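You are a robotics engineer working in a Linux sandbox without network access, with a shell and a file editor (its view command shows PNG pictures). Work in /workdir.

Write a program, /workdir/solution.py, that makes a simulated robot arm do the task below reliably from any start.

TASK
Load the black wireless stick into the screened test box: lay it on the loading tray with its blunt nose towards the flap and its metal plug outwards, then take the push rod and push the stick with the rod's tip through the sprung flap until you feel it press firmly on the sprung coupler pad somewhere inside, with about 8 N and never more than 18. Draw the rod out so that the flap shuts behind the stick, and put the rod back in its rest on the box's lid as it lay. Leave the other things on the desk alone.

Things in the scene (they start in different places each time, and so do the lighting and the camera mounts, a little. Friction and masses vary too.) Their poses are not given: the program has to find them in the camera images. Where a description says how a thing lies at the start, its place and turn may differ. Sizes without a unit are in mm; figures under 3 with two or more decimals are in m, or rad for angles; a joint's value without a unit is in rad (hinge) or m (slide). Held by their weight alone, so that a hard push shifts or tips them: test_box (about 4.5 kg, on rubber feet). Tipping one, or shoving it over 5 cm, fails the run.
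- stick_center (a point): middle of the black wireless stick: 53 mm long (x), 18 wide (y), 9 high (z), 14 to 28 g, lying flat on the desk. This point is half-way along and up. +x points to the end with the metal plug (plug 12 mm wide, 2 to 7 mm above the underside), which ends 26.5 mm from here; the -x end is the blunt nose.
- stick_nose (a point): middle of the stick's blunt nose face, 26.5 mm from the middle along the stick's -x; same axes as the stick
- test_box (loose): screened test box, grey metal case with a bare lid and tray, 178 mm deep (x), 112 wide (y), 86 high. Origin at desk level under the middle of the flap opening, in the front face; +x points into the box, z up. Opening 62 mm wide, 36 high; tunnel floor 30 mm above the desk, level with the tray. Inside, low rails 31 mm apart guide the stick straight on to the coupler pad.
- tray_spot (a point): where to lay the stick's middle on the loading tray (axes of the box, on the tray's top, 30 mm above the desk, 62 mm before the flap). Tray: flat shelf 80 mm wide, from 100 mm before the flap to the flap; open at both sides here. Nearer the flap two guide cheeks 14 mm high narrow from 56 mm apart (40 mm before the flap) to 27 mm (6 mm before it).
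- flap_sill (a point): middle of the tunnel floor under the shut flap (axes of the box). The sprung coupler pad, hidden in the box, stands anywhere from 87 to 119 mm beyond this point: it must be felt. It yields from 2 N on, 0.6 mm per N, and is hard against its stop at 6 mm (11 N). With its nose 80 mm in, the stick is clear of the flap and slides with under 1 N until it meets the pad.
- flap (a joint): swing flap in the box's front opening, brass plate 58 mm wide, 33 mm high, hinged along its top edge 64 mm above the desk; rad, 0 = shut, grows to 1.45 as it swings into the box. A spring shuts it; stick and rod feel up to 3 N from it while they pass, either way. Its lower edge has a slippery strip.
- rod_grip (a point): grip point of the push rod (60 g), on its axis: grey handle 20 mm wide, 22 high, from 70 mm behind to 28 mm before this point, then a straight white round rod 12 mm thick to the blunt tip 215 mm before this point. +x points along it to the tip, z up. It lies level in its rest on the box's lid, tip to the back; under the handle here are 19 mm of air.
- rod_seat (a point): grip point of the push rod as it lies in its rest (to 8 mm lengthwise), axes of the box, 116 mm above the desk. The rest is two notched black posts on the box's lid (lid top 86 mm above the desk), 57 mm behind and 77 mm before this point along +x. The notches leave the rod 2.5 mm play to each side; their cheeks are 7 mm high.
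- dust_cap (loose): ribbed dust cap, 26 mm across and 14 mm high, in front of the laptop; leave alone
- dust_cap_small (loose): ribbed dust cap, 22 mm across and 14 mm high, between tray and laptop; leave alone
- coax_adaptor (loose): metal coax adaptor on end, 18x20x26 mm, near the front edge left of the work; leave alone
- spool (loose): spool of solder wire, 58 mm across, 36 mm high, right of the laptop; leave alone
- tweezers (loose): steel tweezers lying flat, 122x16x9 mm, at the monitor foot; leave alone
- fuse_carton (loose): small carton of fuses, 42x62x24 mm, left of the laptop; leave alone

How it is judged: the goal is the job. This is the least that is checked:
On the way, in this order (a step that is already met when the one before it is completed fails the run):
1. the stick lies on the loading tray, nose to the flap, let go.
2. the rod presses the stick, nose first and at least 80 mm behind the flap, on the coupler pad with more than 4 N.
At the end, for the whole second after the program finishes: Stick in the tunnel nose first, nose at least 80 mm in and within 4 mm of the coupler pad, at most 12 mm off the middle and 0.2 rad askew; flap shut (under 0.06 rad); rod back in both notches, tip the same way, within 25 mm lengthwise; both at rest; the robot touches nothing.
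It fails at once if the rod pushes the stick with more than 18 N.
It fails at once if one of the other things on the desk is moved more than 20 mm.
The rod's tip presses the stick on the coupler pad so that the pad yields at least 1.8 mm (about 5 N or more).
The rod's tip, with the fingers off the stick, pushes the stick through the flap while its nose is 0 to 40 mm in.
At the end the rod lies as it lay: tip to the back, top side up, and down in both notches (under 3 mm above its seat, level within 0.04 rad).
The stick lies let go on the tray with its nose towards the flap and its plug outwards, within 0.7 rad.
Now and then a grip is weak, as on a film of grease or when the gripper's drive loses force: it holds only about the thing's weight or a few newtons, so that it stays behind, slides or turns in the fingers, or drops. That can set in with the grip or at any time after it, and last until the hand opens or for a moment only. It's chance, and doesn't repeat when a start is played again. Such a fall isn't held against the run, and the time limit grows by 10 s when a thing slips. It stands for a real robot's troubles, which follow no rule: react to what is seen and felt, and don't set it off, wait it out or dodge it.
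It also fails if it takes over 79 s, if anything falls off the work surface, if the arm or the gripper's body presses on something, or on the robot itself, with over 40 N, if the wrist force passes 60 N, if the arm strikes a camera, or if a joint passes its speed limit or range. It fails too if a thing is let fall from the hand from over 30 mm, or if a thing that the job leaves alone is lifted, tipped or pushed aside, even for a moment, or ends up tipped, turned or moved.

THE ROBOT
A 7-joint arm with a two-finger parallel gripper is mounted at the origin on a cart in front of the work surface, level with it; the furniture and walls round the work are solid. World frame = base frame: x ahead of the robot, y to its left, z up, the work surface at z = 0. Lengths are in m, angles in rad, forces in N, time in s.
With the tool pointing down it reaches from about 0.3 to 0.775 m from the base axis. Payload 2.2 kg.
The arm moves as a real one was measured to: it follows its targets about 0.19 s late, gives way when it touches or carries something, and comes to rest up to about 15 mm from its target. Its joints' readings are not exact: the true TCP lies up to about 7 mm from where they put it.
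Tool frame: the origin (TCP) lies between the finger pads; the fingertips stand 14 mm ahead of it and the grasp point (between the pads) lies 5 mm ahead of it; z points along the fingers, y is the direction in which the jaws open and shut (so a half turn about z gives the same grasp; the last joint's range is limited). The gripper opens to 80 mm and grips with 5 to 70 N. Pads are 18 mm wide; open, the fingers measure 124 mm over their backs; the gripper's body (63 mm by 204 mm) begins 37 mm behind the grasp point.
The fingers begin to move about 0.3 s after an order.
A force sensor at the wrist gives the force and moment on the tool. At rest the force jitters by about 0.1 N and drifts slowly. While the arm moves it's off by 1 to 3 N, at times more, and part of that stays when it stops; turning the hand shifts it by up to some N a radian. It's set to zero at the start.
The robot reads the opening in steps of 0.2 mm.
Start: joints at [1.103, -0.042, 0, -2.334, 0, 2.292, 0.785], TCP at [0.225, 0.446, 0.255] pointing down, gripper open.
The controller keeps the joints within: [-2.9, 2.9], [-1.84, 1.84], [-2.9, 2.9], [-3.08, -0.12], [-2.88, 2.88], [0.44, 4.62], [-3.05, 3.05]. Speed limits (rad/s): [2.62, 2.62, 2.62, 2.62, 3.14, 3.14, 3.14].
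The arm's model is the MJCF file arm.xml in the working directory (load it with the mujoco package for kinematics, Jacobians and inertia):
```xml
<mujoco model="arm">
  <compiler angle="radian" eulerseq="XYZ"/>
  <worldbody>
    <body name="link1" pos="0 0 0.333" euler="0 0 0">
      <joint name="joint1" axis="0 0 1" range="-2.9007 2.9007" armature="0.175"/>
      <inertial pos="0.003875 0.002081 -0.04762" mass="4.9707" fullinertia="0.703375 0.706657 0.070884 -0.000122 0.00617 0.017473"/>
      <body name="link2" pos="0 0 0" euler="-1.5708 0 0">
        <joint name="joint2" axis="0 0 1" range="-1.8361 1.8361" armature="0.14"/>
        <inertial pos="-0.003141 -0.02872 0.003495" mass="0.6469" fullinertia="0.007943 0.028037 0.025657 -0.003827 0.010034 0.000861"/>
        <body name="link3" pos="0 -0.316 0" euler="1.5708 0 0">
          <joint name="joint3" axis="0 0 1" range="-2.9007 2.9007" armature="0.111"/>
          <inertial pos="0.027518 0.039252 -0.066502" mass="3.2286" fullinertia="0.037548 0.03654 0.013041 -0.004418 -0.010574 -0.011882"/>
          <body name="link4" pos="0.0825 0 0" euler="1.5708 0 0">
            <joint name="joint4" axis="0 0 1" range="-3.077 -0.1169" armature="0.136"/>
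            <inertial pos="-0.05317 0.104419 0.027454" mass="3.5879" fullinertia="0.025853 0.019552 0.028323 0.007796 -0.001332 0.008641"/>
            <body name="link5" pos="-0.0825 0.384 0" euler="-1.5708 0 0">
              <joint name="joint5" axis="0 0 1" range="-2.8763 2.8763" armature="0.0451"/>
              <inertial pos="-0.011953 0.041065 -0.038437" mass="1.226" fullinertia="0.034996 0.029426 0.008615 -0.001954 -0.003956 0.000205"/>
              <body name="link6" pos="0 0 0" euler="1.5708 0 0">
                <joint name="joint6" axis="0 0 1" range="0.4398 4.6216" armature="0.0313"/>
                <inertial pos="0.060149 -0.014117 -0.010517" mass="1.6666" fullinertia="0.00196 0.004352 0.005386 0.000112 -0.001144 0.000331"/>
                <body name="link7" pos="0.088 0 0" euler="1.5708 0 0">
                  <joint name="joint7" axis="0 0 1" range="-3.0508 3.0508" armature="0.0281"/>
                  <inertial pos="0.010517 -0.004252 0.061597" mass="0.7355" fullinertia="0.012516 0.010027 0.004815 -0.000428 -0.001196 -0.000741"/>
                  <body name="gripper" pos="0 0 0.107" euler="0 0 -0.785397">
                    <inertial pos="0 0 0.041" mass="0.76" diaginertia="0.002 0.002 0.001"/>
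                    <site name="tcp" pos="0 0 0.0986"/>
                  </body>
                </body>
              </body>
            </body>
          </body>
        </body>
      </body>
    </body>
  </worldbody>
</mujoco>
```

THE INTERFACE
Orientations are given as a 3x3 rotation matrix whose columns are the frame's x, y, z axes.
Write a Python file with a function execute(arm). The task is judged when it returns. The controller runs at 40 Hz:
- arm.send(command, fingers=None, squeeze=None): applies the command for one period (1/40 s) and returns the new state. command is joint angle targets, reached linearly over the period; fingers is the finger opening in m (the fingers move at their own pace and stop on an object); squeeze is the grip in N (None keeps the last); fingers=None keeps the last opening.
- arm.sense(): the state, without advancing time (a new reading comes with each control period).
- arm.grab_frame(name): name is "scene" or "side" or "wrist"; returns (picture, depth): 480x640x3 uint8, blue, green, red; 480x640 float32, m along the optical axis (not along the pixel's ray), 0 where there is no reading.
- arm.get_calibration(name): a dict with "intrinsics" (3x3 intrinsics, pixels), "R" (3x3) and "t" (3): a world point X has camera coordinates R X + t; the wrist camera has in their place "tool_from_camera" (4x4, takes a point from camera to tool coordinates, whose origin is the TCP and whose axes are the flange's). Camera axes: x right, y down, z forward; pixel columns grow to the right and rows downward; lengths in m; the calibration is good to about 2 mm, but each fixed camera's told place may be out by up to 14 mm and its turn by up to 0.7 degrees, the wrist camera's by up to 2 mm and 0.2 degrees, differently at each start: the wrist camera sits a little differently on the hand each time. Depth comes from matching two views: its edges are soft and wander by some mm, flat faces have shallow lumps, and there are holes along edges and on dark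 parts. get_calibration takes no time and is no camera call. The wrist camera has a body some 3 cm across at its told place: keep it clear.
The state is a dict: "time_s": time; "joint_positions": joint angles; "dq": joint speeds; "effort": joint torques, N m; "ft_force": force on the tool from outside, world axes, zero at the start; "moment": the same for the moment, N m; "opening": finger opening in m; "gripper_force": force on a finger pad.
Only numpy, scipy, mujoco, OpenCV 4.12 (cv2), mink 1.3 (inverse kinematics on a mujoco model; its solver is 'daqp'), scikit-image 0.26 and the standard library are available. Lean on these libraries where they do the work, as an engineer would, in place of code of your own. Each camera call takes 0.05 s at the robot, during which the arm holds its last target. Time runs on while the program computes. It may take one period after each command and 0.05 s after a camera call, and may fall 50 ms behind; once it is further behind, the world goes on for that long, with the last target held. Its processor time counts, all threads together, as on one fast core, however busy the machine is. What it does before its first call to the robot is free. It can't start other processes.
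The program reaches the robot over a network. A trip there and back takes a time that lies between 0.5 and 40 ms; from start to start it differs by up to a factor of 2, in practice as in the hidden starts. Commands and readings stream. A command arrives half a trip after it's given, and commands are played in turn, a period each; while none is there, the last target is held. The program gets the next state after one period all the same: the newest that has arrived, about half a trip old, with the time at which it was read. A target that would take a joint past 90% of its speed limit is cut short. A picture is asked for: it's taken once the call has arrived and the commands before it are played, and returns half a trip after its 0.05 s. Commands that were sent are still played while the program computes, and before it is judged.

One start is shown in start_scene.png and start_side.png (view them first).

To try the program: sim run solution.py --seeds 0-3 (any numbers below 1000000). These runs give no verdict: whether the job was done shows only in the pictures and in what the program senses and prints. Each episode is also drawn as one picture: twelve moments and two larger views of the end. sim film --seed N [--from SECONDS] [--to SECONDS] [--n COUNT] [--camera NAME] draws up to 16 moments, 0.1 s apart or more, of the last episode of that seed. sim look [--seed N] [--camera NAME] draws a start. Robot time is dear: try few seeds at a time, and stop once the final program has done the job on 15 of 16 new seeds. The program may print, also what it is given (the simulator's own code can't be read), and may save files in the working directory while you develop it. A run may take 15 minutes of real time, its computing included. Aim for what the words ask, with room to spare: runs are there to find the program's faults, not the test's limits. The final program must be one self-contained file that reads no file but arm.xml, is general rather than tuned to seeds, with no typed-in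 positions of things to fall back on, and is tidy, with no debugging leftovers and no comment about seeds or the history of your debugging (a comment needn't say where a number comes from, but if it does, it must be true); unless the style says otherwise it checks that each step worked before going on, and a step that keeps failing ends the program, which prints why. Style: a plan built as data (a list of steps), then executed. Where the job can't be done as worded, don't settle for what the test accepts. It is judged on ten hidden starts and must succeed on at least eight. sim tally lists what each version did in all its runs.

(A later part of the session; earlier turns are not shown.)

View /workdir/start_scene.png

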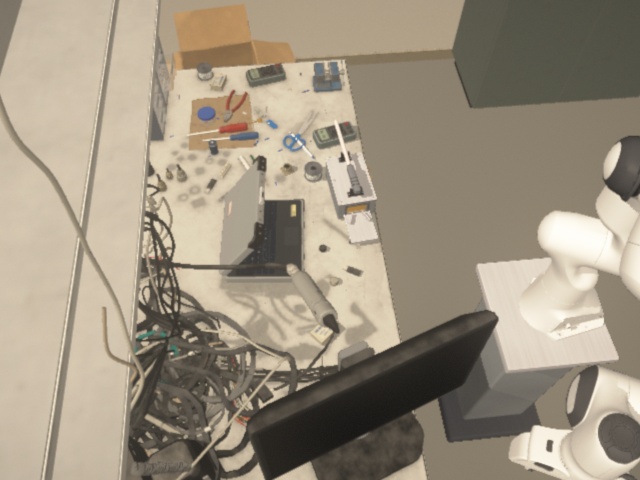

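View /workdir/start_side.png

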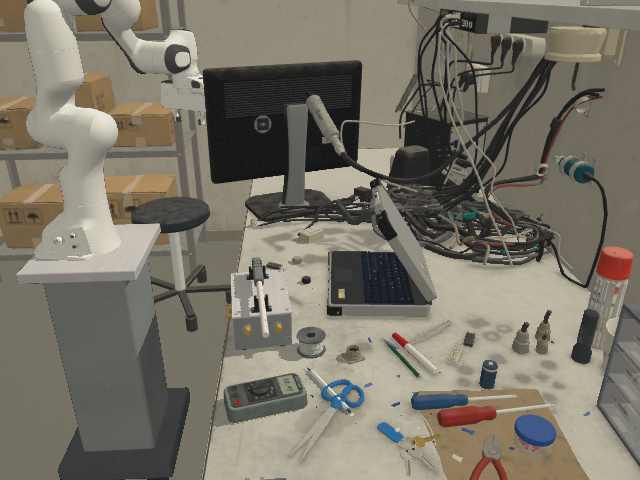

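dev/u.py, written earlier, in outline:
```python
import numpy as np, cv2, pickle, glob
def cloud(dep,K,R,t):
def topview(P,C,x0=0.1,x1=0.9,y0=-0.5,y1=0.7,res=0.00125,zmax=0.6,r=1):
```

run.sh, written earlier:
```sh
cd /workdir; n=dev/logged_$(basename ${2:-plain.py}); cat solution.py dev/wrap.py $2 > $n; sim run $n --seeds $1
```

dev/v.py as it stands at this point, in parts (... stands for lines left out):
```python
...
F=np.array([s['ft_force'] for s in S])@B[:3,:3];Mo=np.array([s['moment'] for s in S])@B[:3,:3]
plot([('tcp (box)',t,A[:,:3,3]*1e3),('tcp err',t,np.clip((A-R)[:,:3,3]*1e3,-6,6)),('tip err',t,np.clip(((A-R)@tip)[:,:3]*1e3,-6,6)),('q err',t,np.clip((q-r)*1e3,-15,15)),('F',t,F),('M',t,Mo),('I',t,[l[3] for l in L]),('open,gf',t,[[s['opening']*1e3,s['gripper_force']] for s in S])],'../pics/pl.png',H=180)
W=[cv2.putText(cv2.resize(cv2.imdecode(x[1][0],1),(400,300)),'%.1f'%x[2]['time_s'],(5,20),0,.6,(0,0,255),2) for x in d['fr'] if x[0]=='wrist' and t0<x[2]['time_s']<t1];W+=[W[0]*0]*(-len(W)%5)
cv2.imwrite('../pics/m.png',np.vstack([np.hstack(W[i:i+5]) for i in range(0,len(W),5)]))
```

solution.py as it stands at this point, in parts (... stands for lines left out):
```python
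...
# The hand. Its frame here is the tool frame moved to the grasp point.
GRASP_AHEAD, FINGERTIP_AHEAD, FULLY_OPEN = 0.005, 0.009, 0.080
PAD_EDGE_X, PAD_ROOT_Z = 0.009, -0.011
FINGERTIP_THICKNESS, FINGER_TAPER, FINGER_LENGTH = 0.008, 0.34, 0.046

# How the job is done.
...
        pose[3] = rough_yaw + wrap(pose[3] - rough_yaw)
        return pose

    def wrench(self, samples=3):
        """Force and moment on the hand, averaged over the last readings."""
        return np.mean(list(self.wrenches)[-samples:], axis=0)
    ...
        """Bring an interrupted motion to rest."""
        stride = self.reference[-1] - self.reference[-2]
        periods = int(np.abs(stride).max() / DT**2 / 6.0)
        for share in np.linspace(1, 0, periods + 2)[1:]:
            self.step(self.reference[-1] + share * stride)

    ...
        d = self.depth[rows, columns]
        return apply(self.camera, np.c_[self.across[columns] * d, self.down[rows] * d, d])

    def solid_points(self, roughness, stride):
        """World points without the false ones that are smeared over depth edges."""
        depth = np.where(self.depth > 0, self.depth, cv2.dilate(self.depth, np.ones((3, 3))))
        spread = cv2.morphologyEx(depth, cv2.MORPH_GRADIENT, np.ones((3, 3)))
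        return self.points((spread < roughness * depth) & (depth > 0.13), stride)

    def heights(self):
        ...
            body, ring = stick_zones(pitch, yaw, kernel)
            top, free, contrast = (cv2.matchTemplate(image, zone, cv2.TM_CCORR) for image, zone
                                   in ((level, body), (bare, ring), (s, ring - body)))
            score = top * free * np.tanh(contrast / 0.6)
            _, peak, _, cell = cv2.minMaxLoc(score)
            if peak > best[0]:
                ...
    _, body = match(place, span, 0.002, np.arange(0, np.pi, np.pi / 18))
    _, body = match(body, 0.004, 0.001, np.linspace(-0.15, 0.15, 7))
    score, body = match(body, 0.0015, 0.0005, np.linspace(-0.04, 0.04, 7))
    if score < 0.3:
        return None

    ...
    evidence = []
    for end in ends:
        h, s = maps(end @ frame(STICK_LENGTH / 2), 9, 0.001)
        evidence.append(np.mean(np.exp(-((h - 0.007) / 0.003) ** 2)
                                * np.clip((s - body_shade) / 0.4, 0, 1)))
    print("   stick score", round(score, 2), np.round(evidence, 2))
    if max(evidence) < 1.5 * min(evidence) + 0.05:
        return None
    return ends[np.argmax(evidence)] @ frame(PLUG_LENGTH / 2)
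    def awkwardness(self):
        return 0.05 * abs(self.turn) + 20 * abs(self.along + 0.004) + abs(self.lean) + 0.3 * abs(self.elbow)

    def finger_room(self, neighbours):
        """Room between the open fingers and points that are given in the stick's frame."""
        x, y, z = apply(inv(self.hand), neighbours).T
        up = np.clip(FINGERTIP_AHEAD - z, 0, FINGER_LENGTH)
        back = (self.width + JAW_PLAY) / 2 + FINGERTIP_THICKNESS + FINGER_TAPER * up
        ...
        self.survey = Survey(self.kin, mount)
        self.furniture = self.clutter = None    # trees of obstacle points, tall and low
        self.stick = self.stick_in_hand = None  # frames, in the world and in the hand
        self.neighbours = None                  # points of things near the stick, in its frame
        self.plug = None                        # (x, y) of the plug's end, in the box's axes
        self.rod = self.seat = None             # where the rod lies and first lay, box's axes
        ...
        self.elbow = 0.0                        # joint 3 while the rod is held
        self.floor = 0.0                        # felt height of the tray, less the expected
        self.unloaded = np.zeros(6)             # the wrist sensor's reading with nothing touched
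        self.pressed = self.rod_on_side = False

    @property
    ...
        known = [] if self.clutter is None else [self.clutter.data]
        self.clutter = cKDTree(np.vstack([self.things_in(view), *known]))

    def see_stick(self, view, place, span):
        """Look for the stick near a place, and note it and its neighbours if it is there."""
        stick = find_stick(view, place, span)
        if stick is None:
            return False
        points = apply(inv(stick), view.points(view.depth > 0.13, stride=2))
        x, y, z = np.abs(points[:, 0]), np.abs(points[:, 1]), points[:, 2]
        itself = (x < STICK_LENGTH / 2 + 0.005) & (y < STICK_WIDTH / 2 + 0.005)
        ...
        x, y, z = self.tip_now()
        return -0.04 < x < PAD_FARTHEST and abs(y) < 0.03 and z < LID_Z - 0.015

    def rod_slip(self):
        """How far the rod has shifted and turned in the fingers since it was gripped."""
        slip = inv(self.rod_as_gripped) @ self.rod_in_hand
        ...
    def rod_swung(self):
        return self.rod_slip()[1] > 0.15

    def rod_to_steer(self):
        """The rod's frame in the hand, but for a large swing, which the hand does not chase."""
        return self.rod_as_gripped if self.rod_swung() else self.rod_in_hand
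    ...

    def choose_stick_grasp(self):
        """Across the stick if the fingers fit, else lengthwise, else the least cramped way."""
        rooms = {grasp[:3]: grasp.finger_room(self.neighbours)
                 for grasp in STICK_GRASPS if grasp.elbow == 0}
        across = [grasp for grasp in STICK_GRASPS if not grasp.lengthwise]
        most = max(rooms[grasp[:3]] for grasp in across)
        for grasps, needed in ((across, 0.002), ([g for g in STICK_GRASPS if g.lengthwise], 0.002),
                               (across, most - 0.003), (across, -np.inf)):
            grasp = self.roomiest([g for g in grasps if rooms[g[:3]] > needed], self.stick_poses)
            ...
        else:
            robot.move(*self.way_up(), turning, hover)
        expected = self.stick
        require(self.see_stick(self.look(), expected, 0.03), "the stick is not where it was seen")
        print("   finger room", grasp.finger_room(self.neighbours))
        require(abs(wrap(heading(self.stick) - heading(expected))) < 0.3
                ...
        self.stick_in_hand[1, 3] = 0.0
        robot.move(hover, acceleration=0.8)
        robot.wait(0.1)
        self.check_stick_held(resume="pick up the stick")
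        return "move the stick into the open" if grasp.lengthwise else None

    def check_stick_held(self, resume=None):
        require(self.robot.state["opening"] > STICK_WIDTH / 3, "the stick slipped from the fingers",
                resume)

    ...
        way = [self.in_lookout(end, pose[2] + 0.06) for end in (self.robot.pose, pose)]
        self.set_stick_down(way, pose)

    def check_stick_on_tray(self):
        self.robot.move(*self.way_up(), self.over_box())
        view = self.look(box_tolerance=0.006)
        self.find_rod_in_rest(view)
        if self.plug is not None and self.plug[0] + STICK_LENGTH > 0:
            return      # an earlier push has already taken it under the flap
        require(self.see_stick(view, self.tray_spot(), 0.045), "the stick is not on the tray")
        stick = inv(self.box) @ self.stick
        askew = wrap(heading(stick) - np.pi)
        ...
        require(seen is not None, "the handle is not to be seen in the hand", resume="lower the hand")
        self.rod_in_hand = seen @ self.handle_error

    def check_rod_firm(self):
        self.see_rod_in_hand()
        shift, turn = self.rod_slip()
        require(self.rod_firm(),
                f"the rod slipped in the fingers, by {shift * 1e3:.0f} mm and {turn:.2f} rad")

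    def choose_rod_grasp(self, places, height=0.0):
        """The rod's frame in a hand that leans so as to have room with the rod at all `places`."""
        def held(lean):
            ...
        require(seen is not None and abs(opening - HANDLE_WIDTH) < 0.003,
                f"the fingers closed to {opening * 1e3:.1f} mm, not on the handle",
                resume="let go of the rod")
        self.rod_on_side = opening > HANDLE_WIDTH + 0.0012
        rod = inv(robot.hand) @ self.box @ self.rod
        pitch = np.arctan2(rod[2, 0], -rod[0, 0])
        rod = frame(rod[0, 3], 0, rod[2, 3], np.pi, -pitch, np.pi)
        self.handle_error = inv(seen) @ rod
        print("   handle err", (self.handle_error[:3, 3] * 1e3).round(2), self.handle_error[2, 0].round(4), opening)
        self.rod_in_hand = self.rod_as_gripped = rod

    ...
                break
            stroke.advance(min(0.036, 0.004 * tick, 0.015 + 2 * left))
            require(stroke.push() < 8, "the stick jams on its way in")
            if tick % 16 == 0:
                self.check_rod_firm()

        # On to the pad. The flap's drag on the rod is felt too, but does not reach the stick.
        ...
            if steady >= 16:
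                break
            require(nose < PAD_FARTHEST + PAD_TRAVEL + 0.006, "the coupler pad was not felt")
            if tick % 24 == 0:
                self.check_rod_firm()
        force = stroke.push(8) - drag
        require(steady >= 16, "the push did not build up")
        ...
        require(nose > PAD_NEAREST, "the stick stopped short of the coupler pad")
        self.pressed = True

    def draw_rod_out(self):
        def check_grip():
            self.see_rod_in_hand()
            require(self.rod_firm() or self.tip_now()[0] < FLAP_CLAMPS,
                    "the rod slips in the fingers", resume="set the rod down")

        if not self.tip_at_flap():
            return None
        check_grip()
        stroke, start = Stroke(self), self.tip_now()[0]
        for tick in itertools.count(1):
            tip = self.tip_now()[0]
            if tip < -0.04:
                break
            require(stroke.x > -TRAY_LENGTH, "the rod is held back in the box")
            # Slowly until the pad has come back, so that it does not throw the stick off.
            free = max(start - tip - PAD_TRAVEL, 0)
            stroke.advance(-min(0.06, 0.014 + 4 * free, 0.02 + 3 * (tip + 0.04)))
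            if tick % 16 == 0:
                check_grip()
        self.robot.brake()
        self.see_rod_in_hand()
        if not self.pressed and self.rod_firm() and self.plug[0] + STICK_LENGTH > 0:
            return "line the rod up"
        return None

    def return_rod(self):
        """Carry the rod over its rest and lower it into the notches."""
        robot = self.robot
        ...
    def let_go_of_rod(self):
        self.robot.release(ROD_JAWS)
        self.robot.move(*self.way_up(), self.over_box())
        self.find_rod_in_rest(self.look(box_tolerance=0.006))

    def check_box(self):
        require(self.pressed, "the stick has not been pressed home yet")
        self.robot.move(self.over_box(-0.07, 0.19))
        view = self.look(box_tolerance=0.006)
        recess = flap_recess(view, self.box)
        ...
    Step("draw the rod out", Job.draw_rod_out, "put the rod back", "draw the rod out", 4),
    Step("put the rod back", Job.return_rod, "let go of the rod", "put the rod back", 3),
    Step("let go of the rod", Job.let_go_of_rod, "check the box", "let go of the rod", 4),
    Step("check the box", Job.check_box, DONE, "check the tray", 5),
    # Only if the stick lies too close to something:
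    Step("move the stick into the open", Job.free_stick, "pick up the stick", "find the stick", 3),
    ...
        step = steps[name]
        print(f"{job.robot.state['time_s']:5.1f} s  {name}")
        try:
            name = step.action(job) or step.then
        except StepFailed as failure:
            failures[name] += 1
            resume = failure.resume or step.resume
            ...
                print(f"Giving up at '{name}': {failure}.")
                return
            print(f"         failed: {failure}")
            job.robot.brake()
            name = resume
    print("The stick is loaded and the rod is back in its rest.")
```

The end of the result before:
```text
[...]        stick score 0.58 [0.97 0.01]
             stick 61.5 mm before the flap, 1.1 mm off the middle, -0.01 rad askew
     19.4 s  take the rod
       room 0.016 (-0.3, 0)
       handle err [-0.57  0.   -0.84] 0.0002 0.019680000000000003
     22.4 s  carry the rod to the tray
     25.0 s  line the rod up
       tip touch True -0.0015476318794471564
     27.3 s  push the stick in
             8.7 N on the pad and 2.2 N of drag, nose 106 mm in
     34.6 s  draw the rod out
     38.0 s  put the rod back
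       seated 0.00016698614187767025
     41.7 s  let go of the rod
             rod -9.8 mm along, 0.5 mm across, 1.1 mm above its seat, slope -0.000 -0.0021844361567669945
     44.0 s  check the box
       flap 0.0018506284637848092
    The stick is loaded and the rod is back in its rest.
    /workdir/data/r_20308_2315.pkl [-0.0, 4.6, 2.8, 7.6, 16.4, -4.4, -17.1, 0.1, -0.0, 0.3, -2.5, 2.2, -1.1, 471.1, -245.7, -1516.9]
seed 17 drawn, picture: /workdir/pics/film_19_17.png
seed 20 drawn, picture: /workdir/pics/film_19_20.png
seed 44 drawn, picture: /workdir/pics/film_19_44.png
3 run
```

```bash
cd /workdir; python - <<'E'
s=open('solution.py').read()
def rep(a,b):
    global s
    assert s.count(a)==1,(s.count(a),a)
    s=s.replace(a,b)
rep('''    def solid_points(self''','''    def beyond_hand(self):
        """Mask of the pixels that show neither the fingers nor the smear round them."""
        hand = ((self.depth > 0) & (self.depth < 0.115)).astype(np.uint8)
        return cv2.dilate(hand, np.ones((21, 21))) == 0

    def solid_points(self''')
rep("(spread < roughness * depth) & (depth > 0.13)","(spread < roughness * depth) & self.beyond_hand()")
rep("view.points(view.depth > 0.13, stride=2)","view.points(view.beyond_hand(), stride=2)")
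rep('''        evidence.append(np.mean(np.exp(-((h - 0.007) / 0.003) ** 2)
                                * np.clip((s - body_shade) / 0.4, 0, 1)))
''','''        shiny = np.exp(-((h - 0.007) / 0.003) ** 2) * np.clip((s - body_shade) / 0.4, 0, 1)
        evidence.append(shiny.mean() + 0.2 * np.mean(h > 0.004))    # a cable may hide the plug
''')
rep("if max(evidence) < 1.5 * min(evidence) + 0.05:","if np.ptp(evidence) < 0.08 and score < 0.42:")
open('solution.py','w').write(s)
E
cat > dev/t2.py <<'E'
import sys,os,time;os.chdir('/workdir');sys.path.insert(0,'/workdir')
from u import *
from solution import *
np.set_printoptions(suppress=True,precision=4,linewidth=170)
rows=[]
for fn in sys.argv[1:]:
  d=pickle.load(open(fn,'rb'));kin=Kinematics([.079,.007,-.085]);j=Job.__new__(Job);row=[];print(fn)
  for n,f,s,u,m in d['fr'][4:8]:
    kin.offsets=u[:7];im=cv2.imdecode(f[0],1);H=kin.hand(s['joint_positions'])
    if s['gripper_force']>1:continue
    v=View(im,f[1].astype('f4')/2e4,d['cal']['wrist']['intrinsics'],H@m);v.level(.015)
    ok=j.see_stick(v,frame(*LOOKOUT),0.22)
    if not ok:continue
    print(s['time_s'],j.stick[:2,3],heading(j.stick),[round(StickGrasp(*g,0).finger_room(j.neighbours)*1e3,1) for g in ((0,-.004,0),(0,.005,0),(0,-.011,0),(np.pi,.005,-.4),(np.pi/2,0,0))])
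    o=v.raster(im,j.stick@frame(z=.006),(300,300),0.0004)
    for p in j.neighbours:cv2.circle(o,(int(150+p[0]/.0004),int(150+p[1]/.0004)),0,(0,0,255))
    cv2.rectangle(o,(84,128),(186,172),(0,255,0));cv2.rectangle(o,(186,135),(216,165),(0,255,0));row.append(o)
  rows.append(np.hstack(row+[row[0]*0]*(4-len(row))))
cv2.imwrite('pics/m.png',np.vstack(rows))
E
cd dev; python t2.py data/r_20359_2312.pkl data/r_20300_2313.pkl data/r_20321_2316.pkl data/r_20308_2315.pkl
```

View /workdir/pics/m.png

```text
data/r_20359_2312.pkl
   stick score 0.59 [1.12 0.01]
5.1917 [ 0.541  -0.1726] -0.013333333333333334 [np.float64(1.3), np.float64(1.9), np.float64(1.3), np.float64(3.3), np.float64(19.4)]
   stick score 0.73 [1.17 0.01]
7.525 [ 0.544  -0.1717] -0.03666666666666665 [np.float64(-1.4), np.float64(-1.1), np.float64(-1.3), np.float64(0.9), np.float64(18.6)]
   stick score 0.75 [1.18 0.  ]
10.6833 [ 0.544  -0.1697] -0.02666666666666667 [np.float64(-2.3), np.float64(-2.4), np.float64(-2.4), np.float64(-1.4), np.float64(17.9)]
   stick score 0.72 [1.19 0.  ]
20.1083 [ 0.48   -0.0502] -0.03666666666666665 [inf, inf, inf, inf, inf]
data/r_20300_2313.pkl
   stick score 0.55 [1.14 0.01]
5.3667 [ 0.4636 -0.17  ] 1.956528843860429 [np.float64(42.5), np.float64(51.5), np.float64(35.5), np.float64(49.9), np.float64(10.4)]
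   stick score 0.76 [1.18 0.01]
7.1417 [ 0.4647 -0.1721] 1.956528843860429 [np.float64(44.0), np.float64(53.0), np.float64(37.0), np.float64(53.4), np.float64(10.1)]
   stick score 0.76 [1.18 0.01]
7.7333 [ 0.4655 -0.171 ] 1.9431955105270957 [np.float64(42.0), np.float64(51.0), np.float64(35.0), np.float64(52.3), np.float64(8.4)]
   stick score 0.72 [1.19 0.01]
10.3667 [ 0.4655 -0.1715] 1.9331955105270957 [np.float64(41.0), np.float64(50.0), np.float64(34.0), np.float64(51.3), np.float64(7.4)]
data/r_20321_2316.pkl
   stick score 0.47 [0.55 0.01]
5.2167 [0.5671 0.    ] 0.661465034131065 [np.float64(23.6), np.float64(17.6), np.float64(23.6), np.float64(13.0), np.float64(-8.5)]
   stick score 0.49 [0.3  0.01]
7.3833 [ 0.5668 -0.0004] 0.7247983674643984 [np.float64(20.7), np.float64(15.8), np.float64(23.0), np.float64(10.4), np.float64(-10.9)]
   stick score 0.48 [0.31 0.01]
8.2917 [0.5673 0.0006] 0.7114650341310651 [np.float64(21.1), np.float64(15.9), np.float64(22.8), np.float64(10.4), np.float64(-10.6)]
data/r_20308_2315.pkl
   stick score 0.39 [1.09 0.  ]
5.2583 [ 0.4564 -0.0992] 1.8931955105270957 [np.float64(23.4), np.float64(32.0), np.float64(16.6), np.float64(30.4), np.float64(0.7)]
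   stick score 0.49 [1.17 0.  ]
7.175 [ 0.4568 -0.1011] 1.906528843860429 [np.float64(29.3), np.float64(38.3), np.float64(22.3), np.float64(39.4), np.float64(-3.5)]
   stick score 0.49 [1.17 0.  ]
7.9417 [ 0.4579 -0.0999] 1.906528843860429 [np.float64(28.9), np.float64(37.9), np.float64(21.9), np.float64(39.8), np.float64(-3.3)]
   stick score 0.47 [1.18 0.  ]
10.7167 [ 0.4577 -0.0994] 1.906528843860429 [np.float64(20.1), np.float64(29.1), np.float64(13.1), np.float64(31.9), np.float64(-2.9)]
```

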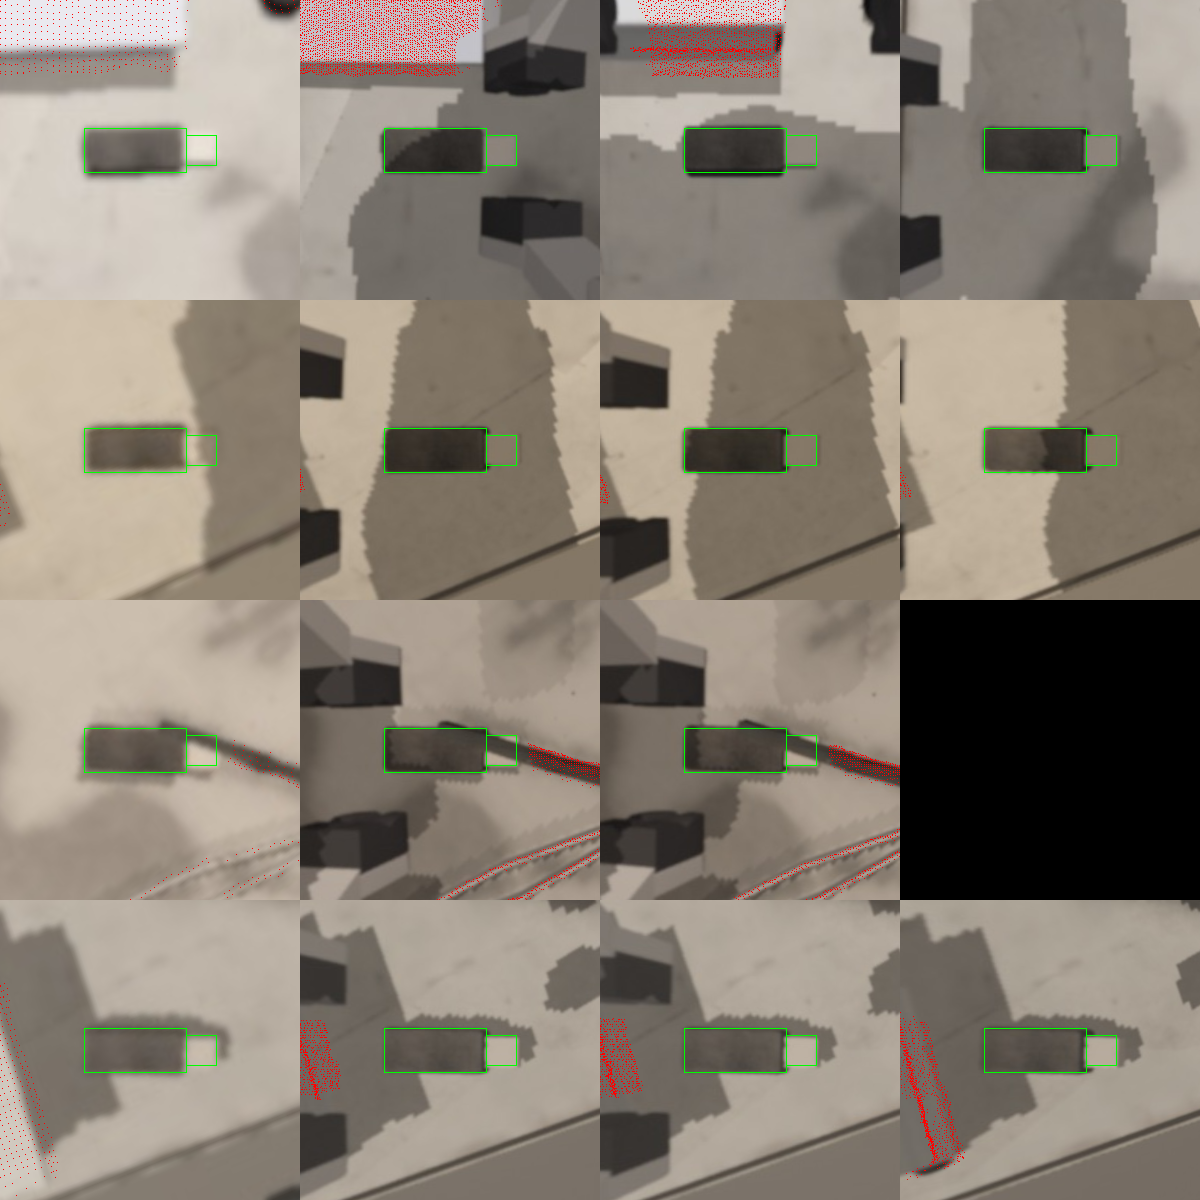

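```bash
cd /workdir; python - <<'E'
s=open('solution.py').read()
def rep(a,b):
    global s
    assert s.count(a)==1,(s.count(a),a)
    s=s.replace(a,b)
rep("top * free * np.tanh(contrast / 0.6)","top * free * (1 + np.tanh(contrast / 0.5)) / 2")
rep("= 0.008, 0.34, 0.046","= 0.009, 0.34, 0.046")
rep("((across, 0.002), ([g for g in STICK_GRASPS if g.lengthwise], 0.002),","((across, 0.003), ([g for g in STICK_GRASPS if g.lengthwise], 0.003),")
rep('''    def see_stick(self, view, place, span):
''','''    def see_stick(self, view, place, span, known=()):
''')
rep('''        points = apply(inv(stick), view.points(view.beyond_hand(), stride=2))
        x, y, z = np.abs(points[:, 0]), np.abs(points[:, 1]), points[:, 2]
''','''        points = np.vstack([view.points(view.beyond_hand(), stride=2), *known])
        x, y, z = apply(inv(stick), points).T
        x, y = np.abs(x), np.abs(y)
''')
rep('''    def finger_room(self, neighbours):
        """Room between the open fingers and points that are given in the stick's frame."""
        x, y, z = apply(inv(self.hand), neighbours).T''','''    def finger_room(self, stick, neighbours):
        """Room between the open fingers and the points of neighbouring things."""
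        x, y, z = apply(inv(stick @ self.hand), neighbours).T''')
s=s.replace("finger_room(self.neighbours)","finger_room(self.stick, self.neighbours)")
rep("# points of things near the stick, in its frame","# points of the things near the stick")
rep('''        require(self.see_stick(self.look(), expected, 0.03), "the stick is not where it was seen")''','''        require(self.see_stick(self.look(), expected, 0.03, known=[self.neighbours]),
                "the stick is not where it was seen")''')
open('solution.py','w').write(s)
E
cat > dev/t3.py <<'E'
import sys,os,time;os.chdir('/workdir');sys.path.insert(0,'/workdir')
from u import *
import solution as S
src=open('solution.py').read().replace("if score < 0.3:","SC.append(score)\n    if score < 0.0:").replace('print("   stick score"','("   stick score"').replace("and score < 0.42","and False");G={'SC':[]};exec(src,G);globals().update(G)
for fn in sorted(glob.glob('data/r_*'))[1:]:
  d=pickle.load(open(fn,'rb'));kin=Kinematics([.079,.007,-.085])
  n,f,s,u,m=d['fr'][4];kin.offsets=u[:7];im=cv2.imdecode(f[0],1);H=kin.hand(s['joint_positions'])
  v=View(im,f[1].astype('f4')/2e4,d['cal']['wrist']['intrinsics'],H@m);v.level(.015);SC.clear();o=[]
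  for i in range(3):
    st=find_stick(v,frame(*LOOKOUT),0.22);c=apply(inv(v.camera),st[:3,3]);p=v.K@c/c[2];o.append(st[:2,3].round(2))
    k=cv2.circle(np.zeros((480,640),'u1'),(int(p[0]),int(p[1])),22,1,-1)>0;v.depth[k]*=1.2
  print(fn,np.round(SC,2),o)
E
cd dev; python t3.py; python v.py ../data/r_19974_2167.pkl 48 66
```

View /workdir/pics/pl.png

```text
data/r_19748_2166.pkl [0.7  0.28 0.15] [array([ 0.54, -0.17]), array([ 0.6 , -0.25]), array([ 0.63, -0.08])]
data/r_19850_2165.pkl [0.63 0.21 0.18] [array([ 0.5 , -0.03]), array([ 0.58, -0.2 ]), array([0.48, 0.1 ])]
data/r_19866_2168.pkl [0.73 0.28 0.16] [array([0.48, 0.06]), array([ 0.59, -0.23]), array([ 0.6, -0.1])]
data/r_19974_2167.pkl [0.68 0.23 0.16] [array([ 0.56, -0.12]), array([ 0.66, -0.09]), array([ 0.6 , -0.05])]
data/r_20300_2313.pkl [0.66 0.24 0.16] [array([ 0.46, -0.17]), array([ 0.57, -0.22]), array([0.47, 0.1 ])]
data/r_20308_2315.pkl [0.6  0.24 0.17] [array([ 0.46, -0.1 ]), array([ 0.59, -0.23]), array([ 0.59, -0.18])]
data/r_20321_2316.pkl [0.59 0.31 0.17] [array([0.57, 0.  ]), array([ 0.6 , -0.24]), array([0.48, 0.11])]
data/r_20359_2312.pkl [0.7  0.26 0.15] [array([ 0.54, -0.17]), array([ 0.6 , -0.25]), array([ 0.62, -0.08])]
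```

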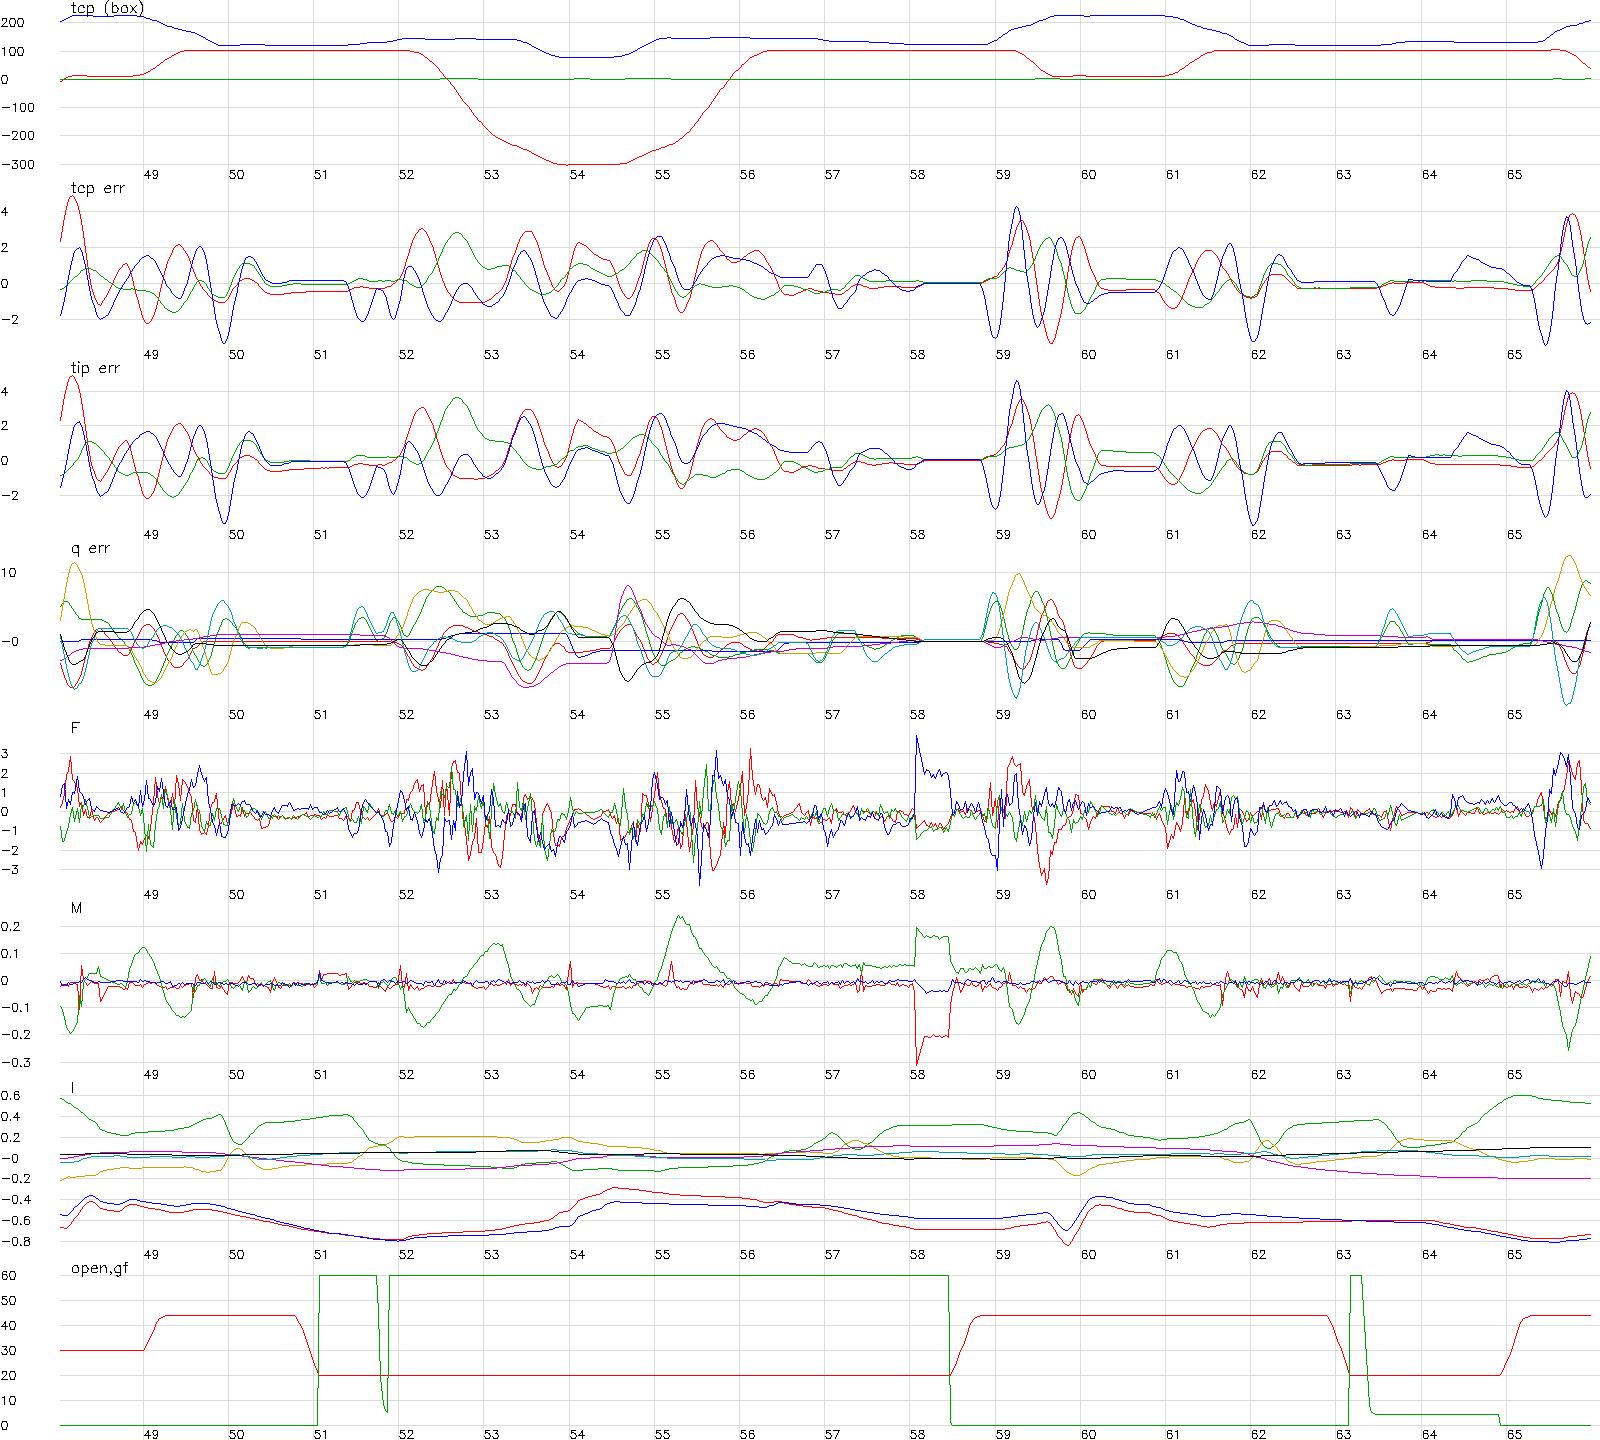

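```bash
cd /workdir; python - <<'E'
s=open('solution.py').read()
def rep(a,b):
    global s
    assert s.count(a)==1,(s.count(a),a)
    s=s.replace(a,b)
def between(a,b,new):
    global s
    i=s.index(a);j=s.index(b,i);s=s[:i]+new+s[j:]
rep("if score < 0.3:","if score < 0.37:")
rep("and score < 0.42","and score < 0.5")
rep('''    def wrench(self''','''    @property
    def grip_is_weak(self):
        return self.state["gripper_force"] < self.squeeze / 3

    def wrench(self''')
between('    def rod_slip(self','    def rod_to_steer','''    def rod_slip(self, since):
        """How far the rod has shifted and turned in the fingers from an earlier frame."""
        slip = inv(since) @ self.rod_in_hand
        return np.linalg.norm(slip[:3, 3]), abs(slope(slip))

    def rod_swung(self):
        return self.rod_slip(self.rod_as_gripped)[1] > 0.15

''')
between('    def check_rod_firm','    def choose_rod_grasp','''    def check_rod_firm(self, stroke=None):
        """A small slip is allowed for from then on, but none is allowed during a stroke."""
        self.see_rod_in_hand()
        if stroke:
            (shift, turn), limits = self.rod_slip(stroke.held), (0.004, 0.025)
        else:
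            (shift, turn), limits = self.rod_slip(self.rod_as_gripped), (0.006, 0.08)
        self.rod_slips |= shift > limits[0] or turn > limits[1] or self.robot.grip_is_weak
        require(not self.rod_slips, f"the grip on the rod is weak: it has slipped "
                                    f"{shift * 1e3:.0f} mm and {turn:.2f} rad")

''')
rep("self.pressed = self.rod_on_side = False","self.pressed = self.rod_slips = self.rod_on_side = False")
rep('''        self.rod_on_side = opening >''','''        self.rod_slips = False
        self.rod_on_side = opening >''')
rep('''            if tick % 16 == 0:
                self.check_rod_firm()''','''            if tick % 16 == 0:
                self.check_rod_firm(stroke)''')
rep('''            if tick % 24 == 0:
                self.check_rod_firm()''','''            if tick % 24 == 0:
                self.check_rod_firm(stroke)''')
between('    def draw_rod_out','    def return_rod','''    def draw_rod_out(self):
        if not self.tip_at_flap():
            return None
        self.see_rod_in_hand()
        stroke, start = Stroke(self), self.tip_now()[0]
        for tick in itertools.count(1):
            tip = self.tip_now()[0]
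            if tip < -0.04:
                break
            require(not self.rod_slips or tip < FLAP_CLAMPS, "the grip is too weak to draw the rod out",
                    resume="set the rod down")
            require(stroke.x > -TRAY_LENGTH, "the rod is held back in the box")
            # Slowly until the pad has come back, so that it does not throw the stick off.
            free = max(start - tip - PAD_TRAVEL, 0)
            stroke.advance(-min(0.06, 0.014 + 4 * free, 0.02 + 3 * (tip + 0.04)))
            if tick % 14 == 0:
                self.see_rod_in_hand()
                self.rod_slips |= self.rod_slip(stroke.held)[0] > 0.006
        if not self.pressed and not self.rod_slips and self.stick_under_flap():
            return "line the rod up"
        return None

''')
rep('''        if self.plug is not None and self.plug[0] + STICK_LENGTH > 0:
            return      # an earlier push has already taken it under the flap
''','''        if self.stick_under_flap():
            return
''')
rep('''    def check_stick_on_tray(self):''','''    def stick_under_flap(self):
        """Whether a push has already taken the nose through the flap."""
        return self.plug is not None and self.plug[0] + STICK_LENGTH > 0

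    def check_stick_on_tray(self):''')
rep('''        self.check_stick_held(resume="pick up the stick")
''','''        self.check_stick_held(resume="pick up the stick")
        if robot.grip_is_weak:
            self.set_stick_down([], take)
            raise StepFailed("the grip on the stick is weak", resume="pick up the stick")
''')
rep('''        self.find_rod_in_rest(self.look(box_tolerance=0.006))

    def check_box(self):
        require(self.pressed, "the stick has not been pressed home yet")
''','''        self.find_rod_in_rest(self.look(box_tolerance=0.006))
        return None if self.pressed else "check the tray"

    def check_box(self):
''')
rep('''DONE, "check the tray", 5)''','''DONE, "check the tray", 2)''')
rep('''        try:
            name = step''','''        try:
            job.robot.brake()
            name = step''')
rep('''            job.robot.brake()
            name = resume''','''            name = resume''')
rep('''        for share in np.linspace(1, 0, periods + 2)[1:]:''','''        for share in np.linspace(1, 0, periods + 2)[1:-1]:''')
open('solution.py','w').write(s)
E
cat >> dev/f_base.py <<'E'
def _weak(key,cond,f,q,v=2.0):
    if key not in _F and q==60 and f==0 and cond():_F[key]=1;print('   >>> WEAK',key)
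    if _F.get(key)==1:
        if f>0:_F[key]=2
        else:q=v
    return f,q
E
cat dev/f_base.py - > dev/f_a.py <<'E'
def FAULT(s,f,q):
    j=s.job
    f,q=_drop('stick',lambda:q==30 and f==0 and _bx(s)[0]>-0.15 and _bx(s)[2]>0.08,s,f,q)
    return _weak('out',lambda:j.pressed,f,q)
E
cat dev/f_base.py - > dev/f_b.py <<'E'
def FAULT(s,f,q):
    j=s.job
    return _weak('in',lambda:j.rod_in_hand is not None and j.tip_at_flap() and j.tip_now()[0]>0.036,f,q)
E
cat dev/f_base.py - > dev/f_c.py <<'E'
ROD_HOLD_X=-0.025
def FAULT(s,f,q):
    global ROD_HOLD_X
    j=s.job
    if 'sw' in _F:ROD_HOLD_X=0.01
    return _weak('sw',lambda:_bx(s)[0]<-0.2,f,q)
E
cat dev/f_base.py - > dev/f_d.py <<'E'
def FAULT(s,f,q):
    j=s.job
    return _drop('rod',lambda:q==60 and f==0 and j.pressed and _bx(s)[0]>-0.03,s,f,q)
E
(bash dev/run.sh 28 dev/f_a.py > /tmp/o1 2>&1 &  bash dev/run.sh 19 dev/f_b.py > /tmp/o2 2>&1 & bash dev/run.sh 30 dev/f_c.py > /tmp/o3 2>&1 & bash dev/run.sh 33 dev/f_d.py > /tmp/o4 2>&1 & wait); cat /tmp/o[1-4] | grep -v -e "stick score" -e mount -e "handle err"
```

```text
seed 28: ran (54.38 s, 1.34 s of it while the program computed)
  peaks (forces smoothed over 0.04 s; joint_speed as a share of its limit): {'wrist_N': 11.16, 'joint_speed': 0.6}
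  printed:
      0.0 s  map the desk
      0.0 s  fly to the box
      3.7 s  measure the box
             rod -3.4 mm along, -0.2 mm across, 0.8 mm above its seat, slope -0.001 -0.004201625821006211
      4.1 s  find the stick
      5.3 s  pick up the stick
       room 0.022 StickGrasp(turn=0, along=-0.004, lean=0, elbow=0)
       finger room 0.034036023363045065
       finger room 0.030591942740734852
     10.6 s  lay the stick down
       >>> DROP stick 12.325
             failed: the stick slipped from the fingers
     14.2 s  find the stick
     16.1 s  pick up the stick
       room 0.017 StickGrasp(turn=0, along=0.005, lean=0, elbow=0)
       finger room 0.015623663883875332
       finger room 0.006326198954144661
     21.4 s  lay the stick down
       laid -2.810408438395917e-05
     26.2 s  check the tray
             rod -4.8 mm along, 0.7 mm across, 0.9 mm above its seat, slope 0.003 0.006771734165189189
             stick 63.5 mm before the flap, 1.1 mm off the middle, -0.01 rad askew
     28.1 s  take the rod
       room 0.026 (0, 0)
     31.4 s  carry the rod to the tray
     34.0 s  line the rod up
       tip touch True -0.001676582327959657
     36.5 s  push the stick in
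             8.6 N on the pad and 2.3 N of drag, nose 93 mm in
     42.7 s  draw the rod out
       >>> WEAK out
     45.7 s  put the rod back
       seated -6.0913059692149774e-05
     49.4 s  let go of the rod
             rod -3.2 mm along, -0.2 mm across, 0.7 mm above its seat, slope 0.002 0.00210707296766647
     51.7 s  check the box
       flap 0.0020964062092373725
    The stick is loaded and the rod is back in its rest.
    /workdir/data/r_20790_2510.pkl [0.0, 3.7, 4.3, 5.1, 17.8, -1.0, -15.8, -0.2, 0.2, 0.5, 1.7, -1.9, -1.0, 538.8, -342.9, -1629.5]
seed 28 drawn, picture: /workdir/pics/film_23_28.png
1 run
seed 19: ran (58.28 s, 0.89 s of it while the program computed)
  peaks (forces smoothed over 0.04 s; joint_speed as a share of its limit): {'wrist_N': 11.47, 'joint_speed': 0.6}
  printed:
      0.0 s  map the desk
      0.0 s  fly to the box
      3.8 s  measure the box
             rod 2.3 mm along, 0.3 mm across, 0.0 mm above its seat, slope -0.002 0.004745588265643799
      4.4 s  find the stick
      5.8 s  pick up the stick
       room 0.02 StickGrasp(turn=0, along=-0.004, lean=0, elbow=0.5)
       finger room 0.02855911016383636
       finger room 0.026941565598862134
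     11.2 s  lay the stick down
       laid 0.0004361507718364799
     15.7 s  check the tray
             rod 2.4 mm along, 0.4 mm across, -0.1 mm above its seat, slope -0.007 4.8228287153915324e-05
             stick 62.0 mm before the flap, 1.4 mm off the middle, 0.01 rad askew
     17.3 s  take the rod
       room 0.026 (0, 0)
     20.6 s  carry the rod to the tray
     23.4 s  line the rod up
       tip touch True -0.0010015661700348236
     25.7 s  push the stick in
       >>> WEAK in
             failed: the grip on the rod is weak: it has slipped 0 mm and 0.01 rad
     31.3 s  draw the rod out
             failed: the grip is too weak to draw the rod out
     31.3 s  set the rod down
     33.0 s  pick up the stray rod
       room 0.029 (0, 0)
       stray [-1.694e-01  1.000e-04  3.620e-02] 0.0013406311713464087 0.0008549963952126814
     36.0 s  draw the rod out
     39.2 s  line the rod up
       tip touch True -0.0006798389219884408
     40.3 s  push the stick in
             8.7 N on the pad and 2.5 N of drag, nose 104 mm in
     46.0 s  draw the rod out
     49.3 s  put the rod back
       seated -3.421079118336168e-05
     53.1 s  let go of the rod
             rod 2.3 mm along, -0.1 mm across, -0.0 mm above its seat, slope -0.001 -0.001154788853855634
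     55.4 s  check the box
       flap 0.0016878945151289348
    The stick is loaded and the rod is back in its rest.
    /workdir/data/r_20824_2502.pkl [0.0, -1.9, 4.2, -7.6, 15.3, 2.2, -20.4, 0.0, -0.1, 0.2, -2.9, -1.0, -1.3, 519.6, -312.2, -1618.6]
seed 19 drawn, picture: /workdir/pics/film_21_19.png
1 run
seed 30: ran (74.63 s, 1.59 s of it while the program computed)
  peaks (forces smoothed over 0.04 s; joint_speed as a share of its limit): {'wrist_N': 11.0, 'joint_speed': 0.6}
  printed:
      0.0 s  map the desk
      0.0 s  fly to the box
      3.9 s  measure the box
             rod 4.1 mm along, 0.3 mm across, 1.0 mm above its seat, slope -0.002 -0.00681301146722218
      4.3 s  find the stick
      5.6 s  pick up the stick
       room 0.023 StickGrasp(turn=0, along=-0.004, lean=0, elbow=0)
       finger room 0.05067354194970229
       finger room 0.04981772945361836
     10.4 s  lay the stick down
       laid 0.0004020995224065793
     14.7 s  check the tray
             rod 5.0 mm along, -0.3 mm across, 1.4 mm above its seat, slope 0.001 -0.006613720792282691
             stick 62.0 mm before the flap, -0.1 mm off the middle, 0.01 rad askew
     16.3 s  take the rod
       room 0.025 (0, 0)
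     19.4 s  carry the rod to the tray
       >>> WEAK sw
             failed: the grip on the rod is weak: it has slipped 4 mm and 0.08 rad
     22.2 s  put the rod back
       seated 0.000151621693299811
     26.4 s  let go of the rod
             rod 3.6 mm along, 0.6 mm across, 1.3 mm above its seat, slope -0.003 0.003182942637269912
     28.6 s  check the tray
             rod 3.9 mm along, 0.7 mm across, 1.4 mm above its seat, slope 0.003 -0.002717900305952064
             stick 78.5 mm before the flap, -1.0 mm off the middle, -0.09 rad askew
             failed: the stick lies askew on the tray
     28.9 s  pick up the stick
       room 0.022 StickGrasp(turn=0, along=-0.004, lean=0, elbow=0)
       finger room 0.021756139702951656
       finger room 0.02087224043292086
             failed: the stick slipped from the fingers
     34.6 s  pick up the stick
       room 0.022 StickGrasp(turn=0, along=-0.004, lean=0, elbow=0)
       finger room 0.02087224043292086
       finger room 0.02042076844262792
     38.3 s  lay the stick down
       laid -0.00010595891688570946
     43.0 s  check the tray
             rod 4.5 mm along, 0.4 mm across, 1.4 mm above its seat, slope 0.004 0.0008608474572738573
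             stick 63.0 mm before the flap, 0.7 mm off the middle, -0.03 rad askew
     44.6 s  take the rod
       room 0.025 (0, 0)
     47.8 s  carry the rod to the tray
     50.7 s  line the rod up
       tip touch True -0.001402127989380603
     53.4 s  push the stick in
             8.7 N on the pad and 2.2 N of drag, nose 118 mm in
     62.1 s  draw the rod out
     65.6 s  put the rod back
       seated -7.163631298059969e-06
     69.4 s  let go of the rod
             rod 2.7 mm along, 0.8 mm across, 1.4 mm above its seat, slope 0.004 -0.004994577643835054
     71.7 s  check the box
       flap 0.002828788386624481
    The stick is loaded and the rod is back in its rest.
    /workdir/data/r_20854_2498.pkl [-0.0, 7.4, 5.5, 11.8, 17.8, -5.4, -21.4, 0.0, 0.0, 0.3, -2.4, -2.6, -1.3, 478.6, -366.6, -1494.9]
seed 30 drawn, picture: /workdir/pics/film_20_30.png
1 run
seed 33: ran (45.12 s, 0.81 s of it while the program computed)
  peaks (forces smoothed over 0.04 s; joint_speed as a share of its limit): {'wrist_N': 11.15, 'joint_speed': 0.65}
  printed:
      0.0 s  map the desk
      0.0 s  fly to the box
      3.7 s  measure the box
             rod -2.7 mm along, 0.1 mm across, 1.1 mm above its seat, slope -0.003 -0.0003278827700862452
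      4.1 s  find the stick
      5.4 s  pick up the stick
       room 0.022 StickGrasp(turn=0, along=-0.004, lean=0, elbow=0)
       finger room 0.031943677916236875
       finger room 0.028998649931565985
     11.2 s  lay the stick down
       laid 0.0003521672539195733
     16.1 s  check the tray
             rod -2.6 mm along, 0.3 mm across, 1.1 mm above its seat, slope -0.004 -0.004764784609260108
             stick 62.0 mm before the flap, 0.4 mm off the middle, 0.01 rad askew
     17.6 s  take the rod
       room 0.025 (0, 0)
     20.8 s  carry the rod to the tray
     23.5 s  line the rod up
       tip touch True -0.0015567450589849211
     25.8 s  push the stick in
             8.8 N on the pad and 2.2 N of drag, nose 112 mm in
     33.5 s  draw the rod out
     37.0 s  put the rod back
       >>> DROP rod 38.5167
       seated -0.0027968613514947893
             failed: the rod slipped from the fingers
     40.1 s  let go of the rod
             rod -10.2 mm along, -1.6 mm across, 1.1 mm above its seat, slope -0.006 0.004503238525962016
     42.5 s  check the box
       flap 0.001753546126306793
    The stick is loaded and the rod is back in its rest.
    /workdir/data/r_20793_2506.pkl [0.0, 5.3, 4.0, 8.2, 19.0, -3.5, -18.6, -0.1, 0.0, 0.2, -0.4, -1.4, -1.2, 519.9, -305.5, -1581.2]
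seed 33 drawn, picture: /workdir/pics/film_22_33.png
1 run
```

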